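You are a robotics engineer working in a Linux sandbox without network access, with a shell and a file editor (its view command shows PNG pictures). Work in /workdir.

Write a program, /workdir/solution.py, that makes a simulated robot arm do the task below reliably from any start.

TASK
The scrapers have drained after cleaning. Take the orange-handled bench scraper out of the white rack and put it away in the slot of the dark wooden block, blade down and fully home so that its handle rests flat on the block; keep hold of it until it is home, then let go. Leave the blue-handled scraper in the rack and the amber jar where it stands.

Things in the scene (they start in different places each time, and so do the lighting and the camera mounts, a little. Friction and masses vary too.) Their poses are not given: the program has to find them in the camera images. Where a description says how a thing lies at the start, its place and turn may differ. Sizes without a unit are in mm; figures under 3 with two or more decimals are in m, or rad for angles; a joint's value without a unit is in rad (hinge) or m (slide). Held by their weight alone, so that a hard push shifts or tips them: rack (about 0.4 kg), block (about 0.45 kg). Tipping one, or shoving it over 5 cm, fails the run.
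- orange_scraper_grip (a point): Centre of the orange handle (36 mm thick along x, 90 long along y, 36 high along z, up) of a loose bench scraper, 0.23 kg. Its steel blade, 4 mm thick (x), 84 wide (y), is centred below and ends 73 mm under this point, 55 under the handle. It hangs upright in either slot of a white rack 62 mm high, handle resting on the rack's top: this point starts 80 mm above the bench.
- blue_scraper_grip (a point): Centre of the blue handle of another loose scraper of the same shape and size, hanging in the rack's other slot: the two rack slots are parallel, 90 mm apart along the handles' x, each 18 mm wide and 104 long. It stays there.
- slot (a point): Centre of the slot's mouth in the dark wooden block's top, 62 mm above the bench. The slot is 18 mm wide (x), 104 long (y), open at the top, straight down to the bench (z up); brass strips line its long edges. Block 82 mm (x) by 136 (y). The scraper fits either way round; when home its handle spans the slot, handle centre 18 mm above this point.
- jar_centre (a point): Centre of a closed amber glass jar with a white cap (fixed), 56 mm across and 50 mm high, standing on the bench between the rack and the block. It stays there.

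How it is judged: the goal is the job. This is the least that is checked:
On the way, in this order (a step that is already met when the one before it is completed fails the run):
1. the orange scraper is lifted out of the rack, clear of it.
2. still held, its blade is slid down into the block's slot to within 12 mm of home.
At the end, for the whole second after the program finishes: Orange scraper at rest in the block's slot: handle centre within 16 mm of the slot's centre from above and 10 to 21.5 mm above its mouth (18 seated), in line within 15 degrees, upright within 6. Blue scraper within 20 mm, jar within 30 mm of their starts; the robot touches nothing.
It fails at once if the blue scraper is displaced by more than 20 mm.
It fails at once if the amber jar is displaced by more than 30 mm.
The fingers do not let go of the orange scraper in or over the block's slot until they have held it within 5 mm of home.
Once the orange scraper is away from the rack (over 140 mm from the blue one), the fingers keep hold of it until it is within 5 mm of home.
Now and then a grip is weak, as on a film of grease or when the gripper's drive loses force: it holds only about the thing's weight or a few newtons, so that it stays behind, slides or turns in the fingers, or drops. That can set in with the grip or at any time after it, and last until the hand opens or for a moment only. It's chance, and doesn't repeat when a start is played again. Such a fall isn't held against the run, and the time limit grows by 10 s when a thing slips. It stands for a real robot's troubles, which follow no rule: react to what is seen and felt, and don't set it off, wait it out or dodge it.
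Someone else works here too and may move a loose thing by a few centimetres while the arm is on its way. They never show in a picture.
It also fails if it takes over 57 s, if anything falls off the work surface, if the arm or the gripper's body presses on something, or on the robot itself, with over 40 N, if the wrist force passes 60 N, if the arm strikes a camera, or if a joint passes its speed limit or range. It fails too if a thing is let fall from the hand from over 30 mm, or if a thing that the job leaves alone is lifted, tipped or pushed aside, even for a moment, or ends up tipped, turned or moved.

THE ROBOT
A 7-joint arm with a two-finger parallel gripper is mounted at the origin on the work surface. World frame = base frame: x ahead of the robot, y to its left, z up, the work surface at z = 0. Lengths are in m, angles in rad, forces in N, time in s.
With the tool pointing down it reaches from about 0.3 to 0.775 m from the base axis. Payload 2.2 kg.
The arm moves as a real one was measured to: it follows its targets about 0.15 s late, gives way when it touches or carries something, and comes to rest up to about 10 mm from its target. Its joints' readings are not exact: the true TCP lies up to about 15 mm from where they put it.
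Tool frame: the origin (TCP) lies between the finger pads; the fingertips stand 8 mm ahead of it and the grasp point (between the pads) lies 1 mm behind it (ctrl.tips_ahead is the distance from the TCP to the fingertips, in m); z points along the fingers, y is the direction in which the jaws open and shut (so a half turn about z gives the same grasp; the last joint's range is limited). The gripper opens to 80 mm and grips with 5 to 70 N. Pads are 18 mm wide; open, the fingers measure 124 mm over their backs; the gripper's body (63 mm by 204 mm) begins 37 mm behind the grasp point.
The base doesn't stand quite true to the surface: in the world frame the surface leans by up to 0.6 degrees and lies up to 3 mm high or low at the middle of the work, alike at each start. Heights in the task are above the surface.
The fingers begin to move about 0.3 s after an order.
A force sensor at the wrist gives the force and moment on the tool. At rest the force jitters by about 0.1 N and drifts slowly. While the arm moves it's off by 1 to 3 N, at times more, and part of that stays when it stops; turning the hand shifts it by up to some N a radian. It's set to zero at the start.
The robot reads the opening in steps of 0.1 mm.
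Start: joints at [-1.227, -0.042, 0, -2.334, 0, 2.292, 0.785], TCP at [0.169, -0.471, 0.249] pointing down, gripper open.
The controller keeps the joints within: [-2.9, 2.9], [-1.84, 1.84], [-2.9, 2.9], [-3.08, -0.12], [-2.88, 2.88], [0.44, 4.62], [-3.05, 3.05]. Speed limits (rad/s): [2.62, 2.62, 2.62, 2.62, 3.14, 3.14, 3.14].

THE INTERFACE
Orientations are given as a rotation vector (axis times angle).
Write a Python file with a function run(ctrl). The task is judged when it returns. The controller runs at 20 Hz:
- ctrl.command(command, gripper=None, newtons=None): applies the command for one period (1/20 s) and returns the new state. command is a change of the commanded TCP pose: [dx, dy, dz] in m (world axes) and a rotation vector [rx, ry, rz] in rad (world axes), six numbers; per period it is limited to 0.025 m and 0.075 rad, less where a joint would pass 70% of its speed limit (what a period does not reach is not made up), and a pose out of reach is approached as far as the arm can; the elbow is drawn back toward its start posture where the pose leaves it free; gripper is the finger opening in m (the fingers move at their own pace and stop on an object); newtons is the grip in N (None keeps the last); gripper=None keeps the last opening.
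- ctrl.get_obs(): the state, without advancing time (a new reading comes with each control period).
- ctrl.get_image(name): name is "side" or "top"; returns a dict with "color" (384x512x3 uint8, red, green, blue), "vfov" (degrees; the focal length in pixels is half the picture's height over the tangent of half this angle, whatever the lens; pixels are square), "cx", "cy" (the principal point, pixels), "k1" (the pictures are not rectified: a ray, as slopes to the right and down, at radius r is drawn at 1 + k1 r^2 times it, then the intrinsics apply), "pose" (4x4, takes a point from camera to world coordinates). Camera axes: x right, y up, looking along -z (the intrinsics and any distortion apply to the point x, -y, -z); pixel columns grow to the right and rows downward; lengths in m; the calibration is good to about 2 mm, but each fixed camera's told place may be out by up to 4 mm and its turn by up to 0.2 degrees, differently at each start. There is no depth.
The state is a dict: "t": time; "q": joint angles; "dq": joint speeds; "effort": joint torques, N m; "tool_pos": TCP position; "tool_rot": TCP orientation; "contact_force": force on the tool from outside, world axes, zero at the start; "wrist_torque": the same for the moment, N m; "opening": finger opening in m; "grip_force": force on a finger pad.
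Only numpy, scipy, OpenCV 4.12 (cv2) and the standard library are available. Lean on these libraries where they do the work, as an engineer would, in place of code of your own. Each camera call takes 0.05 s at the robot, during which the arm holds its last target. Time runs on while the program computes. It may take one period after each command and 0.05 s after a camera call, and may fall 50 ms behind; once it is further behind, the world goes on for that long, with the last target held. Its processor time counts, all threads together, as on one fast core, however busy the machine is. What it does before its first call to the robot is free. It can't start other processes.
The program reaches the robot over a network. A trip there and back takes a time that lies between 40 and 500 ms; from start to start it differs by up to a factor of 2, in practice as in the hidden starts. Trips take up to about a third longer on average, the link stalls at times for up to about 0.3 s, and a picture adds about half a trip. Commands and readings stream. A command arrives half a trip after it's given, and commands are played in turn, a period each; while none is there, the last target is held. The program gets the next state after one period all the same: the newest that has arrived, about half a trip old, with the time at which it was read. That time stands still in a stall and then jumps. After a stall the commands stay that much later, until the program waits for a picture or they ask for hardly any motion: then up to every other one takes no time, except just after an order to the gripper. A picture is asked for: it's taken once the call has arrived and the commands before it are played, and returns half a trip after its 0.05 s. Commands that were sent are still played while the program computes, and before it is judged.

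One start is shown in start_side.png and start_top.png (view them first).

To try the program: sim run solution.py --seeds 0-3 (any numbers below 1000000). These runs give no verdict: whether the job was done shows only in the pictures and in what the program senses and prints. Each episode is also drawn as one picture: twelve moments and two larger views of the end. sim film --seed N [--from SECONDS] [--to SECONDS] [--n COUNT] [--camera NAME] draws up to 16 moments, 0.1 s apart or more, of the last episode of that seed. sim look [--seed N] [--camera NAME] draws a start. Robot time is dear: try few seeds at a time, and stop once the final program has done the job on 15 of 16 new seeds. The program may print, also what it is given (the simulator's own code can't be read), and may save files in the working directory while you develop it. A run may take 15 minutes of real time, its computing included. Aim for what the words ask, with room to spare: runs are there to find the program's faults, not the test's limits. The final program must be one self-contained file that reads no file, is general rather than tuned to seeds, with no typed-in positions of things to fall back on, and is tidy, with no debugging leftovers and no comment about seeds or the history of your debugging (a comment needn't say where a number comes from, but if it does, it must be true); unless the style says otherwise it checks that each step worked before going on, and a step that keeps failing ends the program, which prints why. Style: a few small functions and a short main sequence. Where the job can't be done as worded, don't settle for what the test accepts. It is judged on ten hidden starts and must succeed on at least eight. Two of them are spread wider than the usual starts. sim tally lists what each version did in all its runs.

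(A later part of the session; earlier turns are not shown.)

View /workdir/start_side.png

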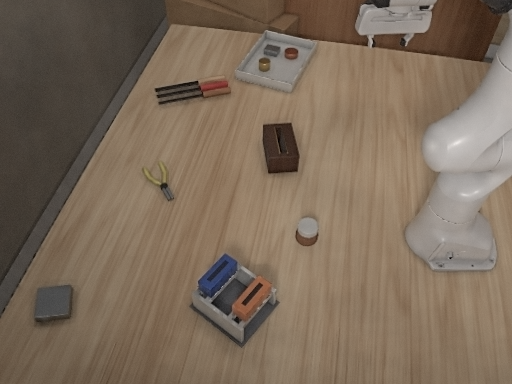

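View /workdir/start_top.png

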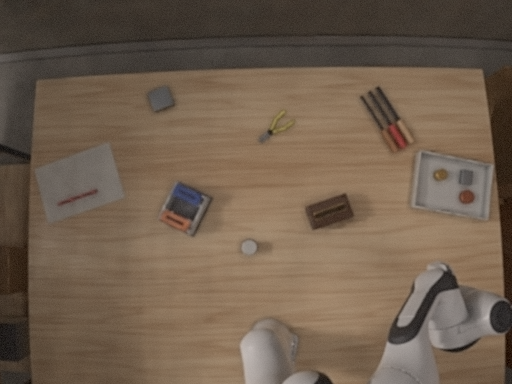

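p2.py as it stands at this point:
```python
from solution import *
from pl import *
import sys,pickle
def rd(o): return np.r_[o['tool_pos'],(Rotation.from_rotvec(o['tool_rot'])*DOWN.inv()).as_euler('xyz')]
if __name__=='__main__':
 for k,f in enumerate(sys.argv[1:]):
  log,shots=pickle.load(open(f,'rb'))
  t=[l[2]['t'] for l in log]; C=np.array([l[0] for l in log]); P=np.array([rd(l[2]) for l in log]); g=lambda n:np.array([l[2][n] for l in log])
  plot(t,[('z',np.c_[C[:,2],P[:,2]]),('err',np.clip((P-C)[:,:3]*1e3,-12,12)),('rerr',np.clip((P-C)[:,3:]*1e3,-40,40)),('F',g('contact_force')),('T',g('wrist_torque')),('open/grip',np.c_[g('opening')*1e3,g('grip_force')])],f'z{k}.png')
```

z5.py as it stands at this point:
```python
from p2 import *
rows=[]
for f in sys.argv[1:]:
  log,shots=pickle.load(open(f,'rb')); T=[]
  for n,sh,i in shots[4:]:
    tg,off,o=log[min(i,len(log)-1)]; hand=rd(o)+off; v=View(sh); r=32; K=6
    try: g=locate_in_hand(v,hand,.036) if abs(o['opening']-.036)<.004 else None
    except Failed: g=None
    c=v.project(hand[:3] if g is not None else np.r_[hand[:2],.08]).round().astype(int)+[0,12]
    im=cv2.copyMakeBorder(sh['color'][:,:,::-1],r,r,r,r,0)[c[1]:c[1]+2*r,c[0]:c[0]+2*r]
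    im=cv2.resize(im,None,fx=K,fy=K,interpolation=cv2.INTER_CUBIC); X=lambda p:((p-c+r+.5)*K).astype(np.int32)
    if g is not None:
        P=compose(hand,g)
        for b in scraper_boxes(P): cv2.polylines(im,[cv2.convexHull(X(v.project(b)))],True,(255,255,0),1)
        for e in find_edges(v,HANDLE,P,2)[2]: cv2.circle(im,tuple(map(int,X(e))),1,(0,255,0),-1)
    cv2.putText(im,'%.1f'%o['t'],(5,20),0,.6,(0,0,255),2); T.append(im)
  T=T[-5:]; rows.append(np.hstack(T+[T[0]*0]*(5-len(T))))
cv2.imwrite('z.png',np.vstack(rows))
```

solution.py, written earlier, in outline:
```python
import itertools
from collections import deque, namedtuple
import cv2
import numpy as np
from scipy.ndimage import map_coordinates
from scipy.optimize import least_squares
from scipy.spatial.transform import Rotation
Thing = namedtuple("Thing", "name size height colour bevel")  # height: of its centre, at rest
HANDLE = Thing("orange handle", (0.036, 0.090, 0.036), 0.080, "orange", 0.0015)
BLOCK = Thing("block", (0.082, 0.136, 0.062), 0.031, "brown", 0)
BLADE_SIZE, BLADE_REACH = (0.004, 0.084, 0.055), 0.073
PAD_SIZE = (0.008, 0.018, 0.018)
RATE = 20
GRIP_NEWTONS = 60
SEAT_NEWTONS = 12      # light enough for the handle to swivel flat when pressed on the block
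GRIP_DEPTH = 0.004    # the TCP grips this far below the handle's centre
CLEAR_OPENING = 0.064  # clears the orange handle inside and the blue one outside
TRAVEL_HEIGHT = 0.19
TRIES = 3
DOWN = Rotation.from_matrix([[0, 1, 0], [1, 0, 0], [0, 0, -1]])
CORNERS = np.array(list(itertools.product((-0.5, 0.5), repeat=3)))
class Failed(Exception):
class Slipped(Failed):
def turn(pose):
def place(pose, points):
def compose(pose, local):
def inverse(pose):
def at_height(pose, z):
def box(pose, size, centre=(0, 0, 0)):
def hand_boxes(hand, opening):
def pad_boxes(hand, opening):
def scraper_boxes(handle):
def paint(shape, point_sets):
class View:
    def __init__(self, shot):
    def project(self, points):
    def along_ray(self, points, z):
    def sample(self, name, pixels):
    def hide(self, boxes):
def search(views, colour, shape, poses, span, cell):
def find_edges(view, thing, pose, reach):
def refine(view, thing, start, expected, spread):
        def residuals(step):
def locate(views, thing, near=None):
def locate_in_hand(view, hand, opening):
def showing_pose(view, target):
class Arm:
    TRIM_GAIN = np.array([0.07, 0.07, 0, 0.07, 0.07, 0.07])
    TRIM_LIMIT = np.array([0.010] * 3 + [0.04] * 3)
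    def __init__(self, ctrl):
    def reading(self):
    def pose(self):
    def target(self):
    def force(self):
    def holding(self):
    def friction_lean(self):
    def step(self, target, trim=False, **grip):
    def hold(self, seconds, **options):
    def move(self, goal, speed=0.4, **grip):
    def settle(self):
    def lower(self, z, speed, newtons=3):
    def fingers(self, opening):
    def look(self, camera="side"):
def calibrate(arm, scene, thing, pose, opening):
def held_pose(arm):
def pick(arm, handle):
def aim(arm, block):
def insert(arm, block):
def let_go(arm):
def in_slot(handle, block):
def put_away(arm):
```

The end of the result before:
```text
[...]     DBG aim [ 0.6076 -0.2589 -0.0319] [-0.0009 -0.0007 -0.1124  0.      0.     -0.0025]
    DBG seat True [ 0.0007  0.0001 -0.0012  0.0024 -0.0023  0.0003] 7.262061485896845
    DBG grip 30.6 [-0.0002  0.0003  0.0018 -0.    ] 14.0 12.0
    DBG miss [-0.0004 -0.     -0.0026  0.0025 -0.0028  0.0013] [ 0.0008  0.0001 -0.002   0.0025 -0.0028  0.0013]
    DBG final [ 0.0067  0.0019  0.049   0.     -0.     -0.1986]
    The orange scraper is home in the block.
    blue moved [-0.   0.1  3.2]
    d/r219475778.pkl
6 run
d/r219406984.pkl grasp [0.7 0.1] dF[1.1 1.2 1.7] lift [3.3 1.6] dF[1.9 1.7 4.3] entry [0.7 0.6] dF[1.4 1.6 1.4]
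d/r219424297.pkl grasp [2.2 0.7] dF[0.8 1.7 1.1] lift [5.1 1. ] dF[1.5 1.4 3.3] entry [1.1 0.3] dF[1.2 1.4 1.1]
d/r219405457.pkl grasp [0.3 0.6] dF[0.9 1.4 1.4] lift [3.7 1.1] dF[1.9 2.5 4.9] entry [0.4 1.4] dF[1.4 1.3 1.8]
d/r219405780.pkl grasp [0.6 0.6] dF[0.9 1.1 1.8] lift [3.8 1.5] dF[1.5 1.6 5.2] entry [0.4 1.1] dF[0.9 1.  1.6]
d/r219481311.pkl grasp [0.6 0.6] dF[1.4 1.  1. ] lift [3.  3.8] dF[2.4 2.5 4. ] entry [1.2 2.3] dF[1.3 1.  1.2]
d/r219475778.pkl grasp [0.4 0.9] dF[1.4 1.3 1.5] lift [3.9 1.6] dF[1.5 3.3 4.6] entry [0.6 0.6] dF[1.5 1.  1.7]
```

```bash
cd /workdir; python3 p2.py d/r219424297.pkl; python3 z5.py d/r219424297.pkl d/r219475778.pkl d/r219405457.pkl
```

View /workdir/z0.png

View /workdir/z.png

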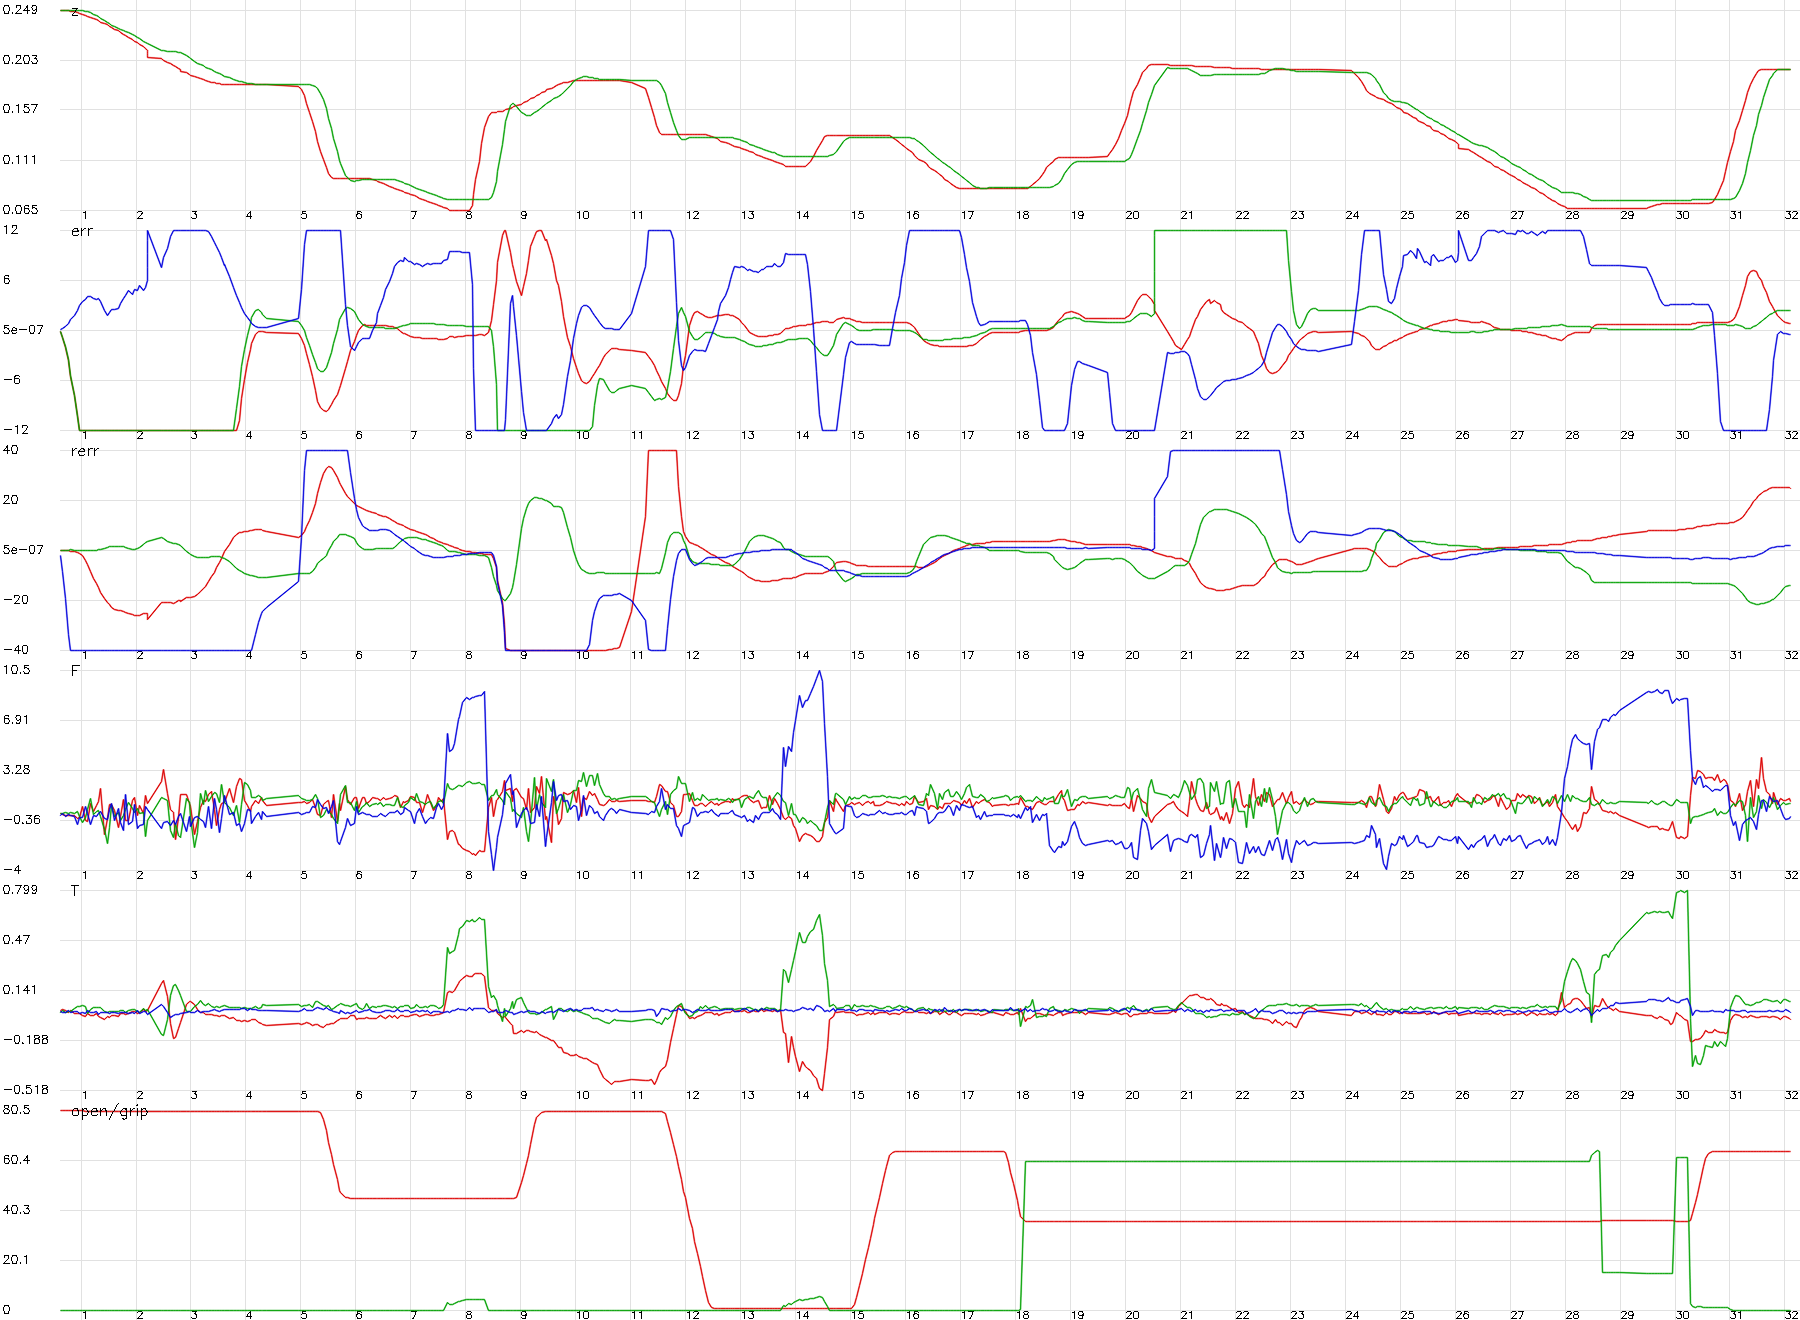

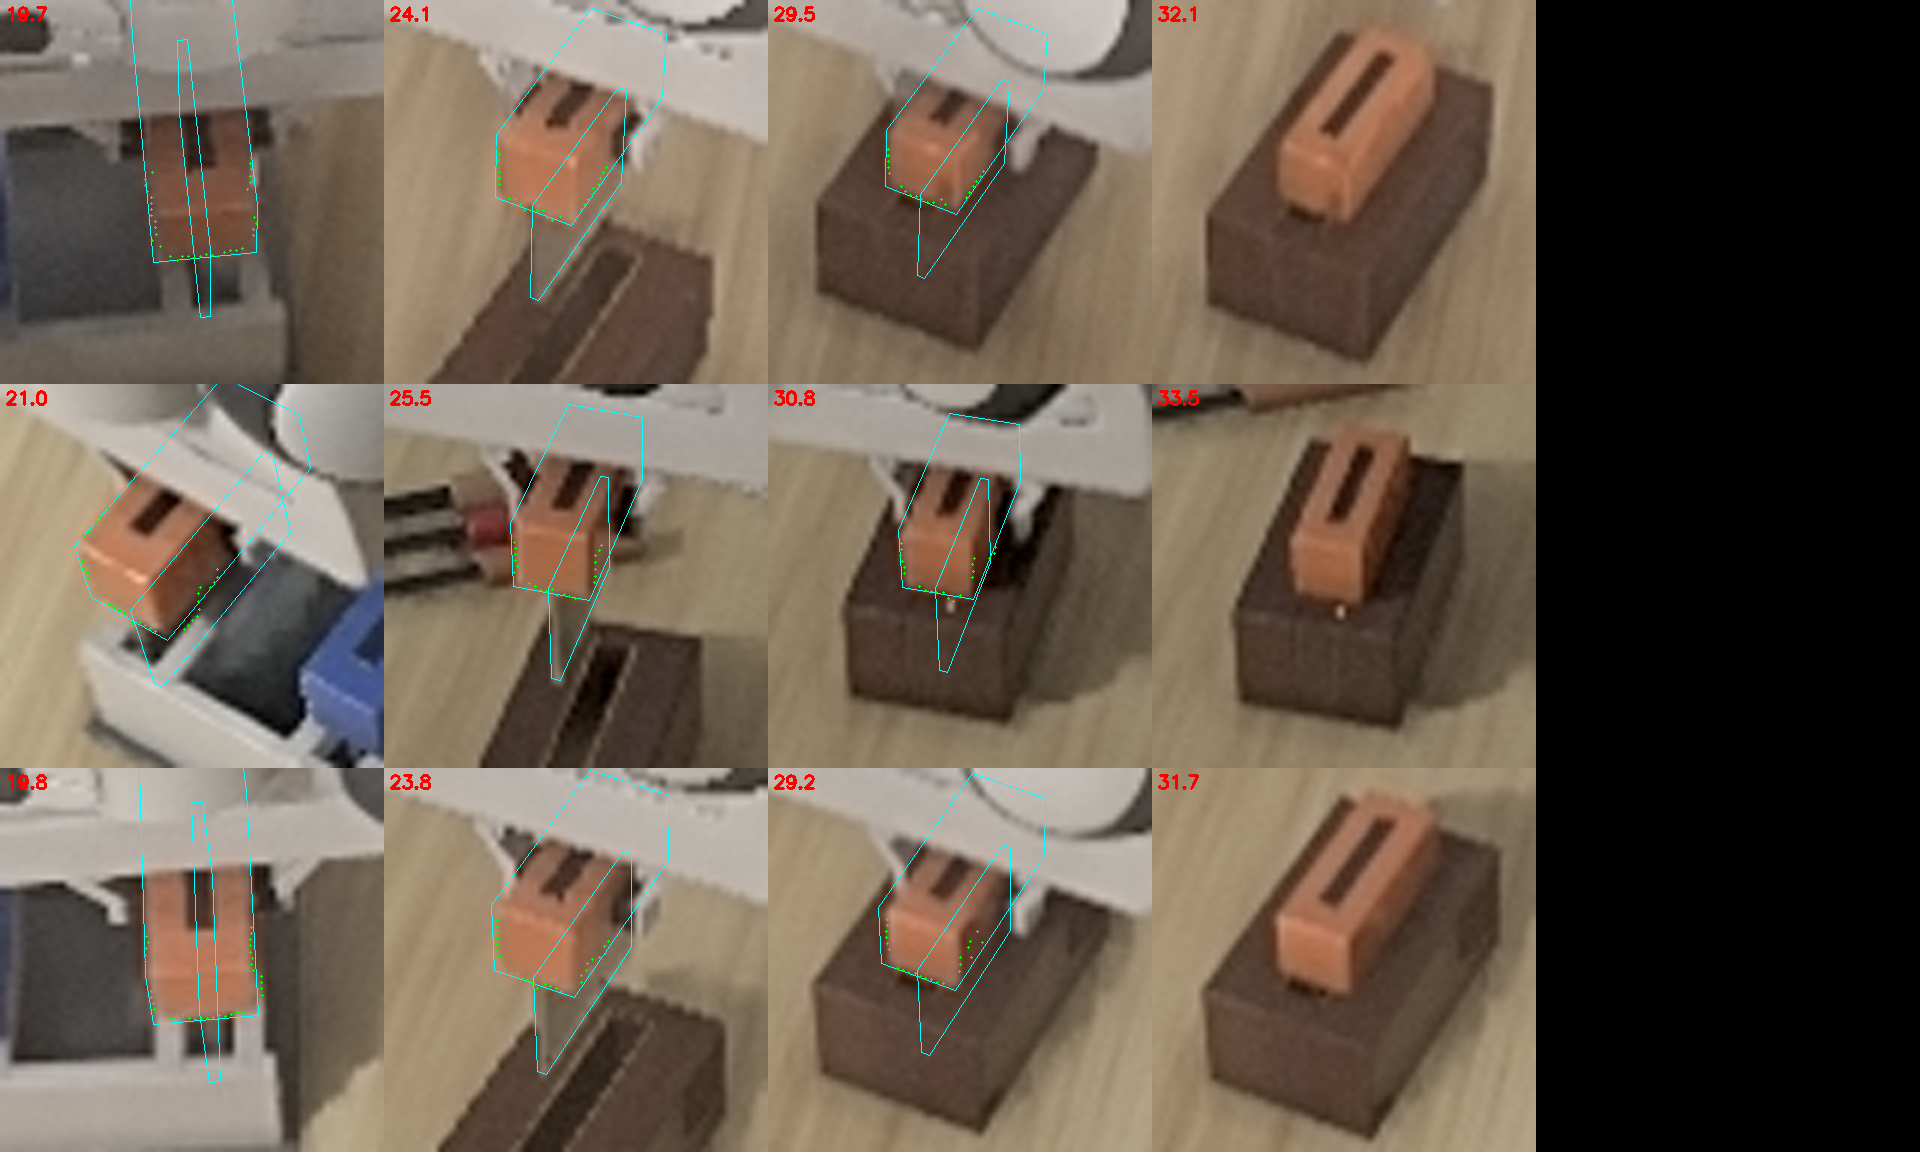

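```bash
cd /workdir; cat > z6.py <<'E'
from p2 import *
import solution as S,glob
np.set_printoptions(precision=1,suppress=True,linewidth=200)
fs=sorted(glob.glob('d/r2192*.pkl')+glob.glob('d/r2194*.pkl')); rows=[]
for f in fs:
    log,shots=pickle.load(open(f,'rb')); sh=shots[-1][1]; v=View(sh)
    tg,off,o=log[shots[-2][2]]; near=at_height(rd(o)+off,.08)*[1,1,1,0,0,1]
    poses = [near + [0, 0, 0, 0, 0, yaw] for yaw in np.radians(np.arange(-24, 25, 4))]
    p0,sc=search([v],'orange',lambda p:[box(p,HANDLE.size)],poses,(.06,.06),.002); p=locate([v],HANDLE,near)
    print(f,round(sc,2),compose(inverse(near),p0)[[0,1,5]]*1e3,compose(inverse(near),p)[[0,1,5]]*1e3)
    r=24;K=8;c=v.project(near[:3]).round().astype(int); X=lambda p:((p-c+r+.5)*K).astype(np.int32)
    cr=lambda a:cv2.resize(a[c[1]-r:c[1]+r,c[0]-r:c[0]+r],None,fx=K,fy=K,interpolation=cv2.INTER_CUBIC)
    im=cr(sh['color'][:,:,::-1]); cv2.polylines(im,[cv2.convexHull(X(v.project(box(p,HANDLE.size))))],True,(255,255,0),1)
    for e in find_edges(v,HANDLE,p,2)[2]: cv2.circle(im,tuple(map(int,X(e))),1,(0,255,0),-1)
    m=cv2.cvtColor(cr(np.uint8(np.clip(v.maps['orange'],0,1)*255)),cv2.COLOR_GRAY2BGR); cv2.polylines(m,[cv2.convexHull(X(v.project(box(p0,HANDLE.size))))],True,(0,0,255),1)
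    rows.append(np.vstack([im,m]))
cv2.imwrite('z.png',np.vstack([np.hstack(rows[:5]),np.hstack(rows[5:10])]))
E
python3 z6.py
```

View /workdir/z.png

```text
d/r219270000.pkl 0.5 [ -4.5   0.4 209.4] [-2.   0.1 -8.3]
d/r219273203.pkl 0.54 [   1.7    2.2 -139.6] [  2.8   1.  -68.1]
d/r219274688.pkl 0.45 [  -2.7    0.7 -139.6] [  0.5  -1.4 -16.8]
d/r219276432.pkl 0.56 [ -2.5   5.5 -69.8] [-1.8  1.5 -0.2]
d/r219405457.pkl 0.53 [  2.    0.4 -69.8] [ 5.3 -0.7 -7. ]
d/r219405780.pkl 0.52 [ -2.6   1.  -69.8] [-0.5 -2.1 -1.2]
d/r219406984.pkl 0.4 [ -2.7   6.7 139.6] [ -0.3   4.2 -11. ]
d/r219424297.pkl 0.39 [   0.6   -1.9 -139.6] [-2.9 -1.1 -3.2]
d/r219475778.pkl 0.48 [   3.9    4.1 -209.4] [   6.8    2.2 -199.9]
d/r219481311.pkl 0.44 [   5.9   -1.2 -279.3] [  1.3  -0.1 -86.6]
```

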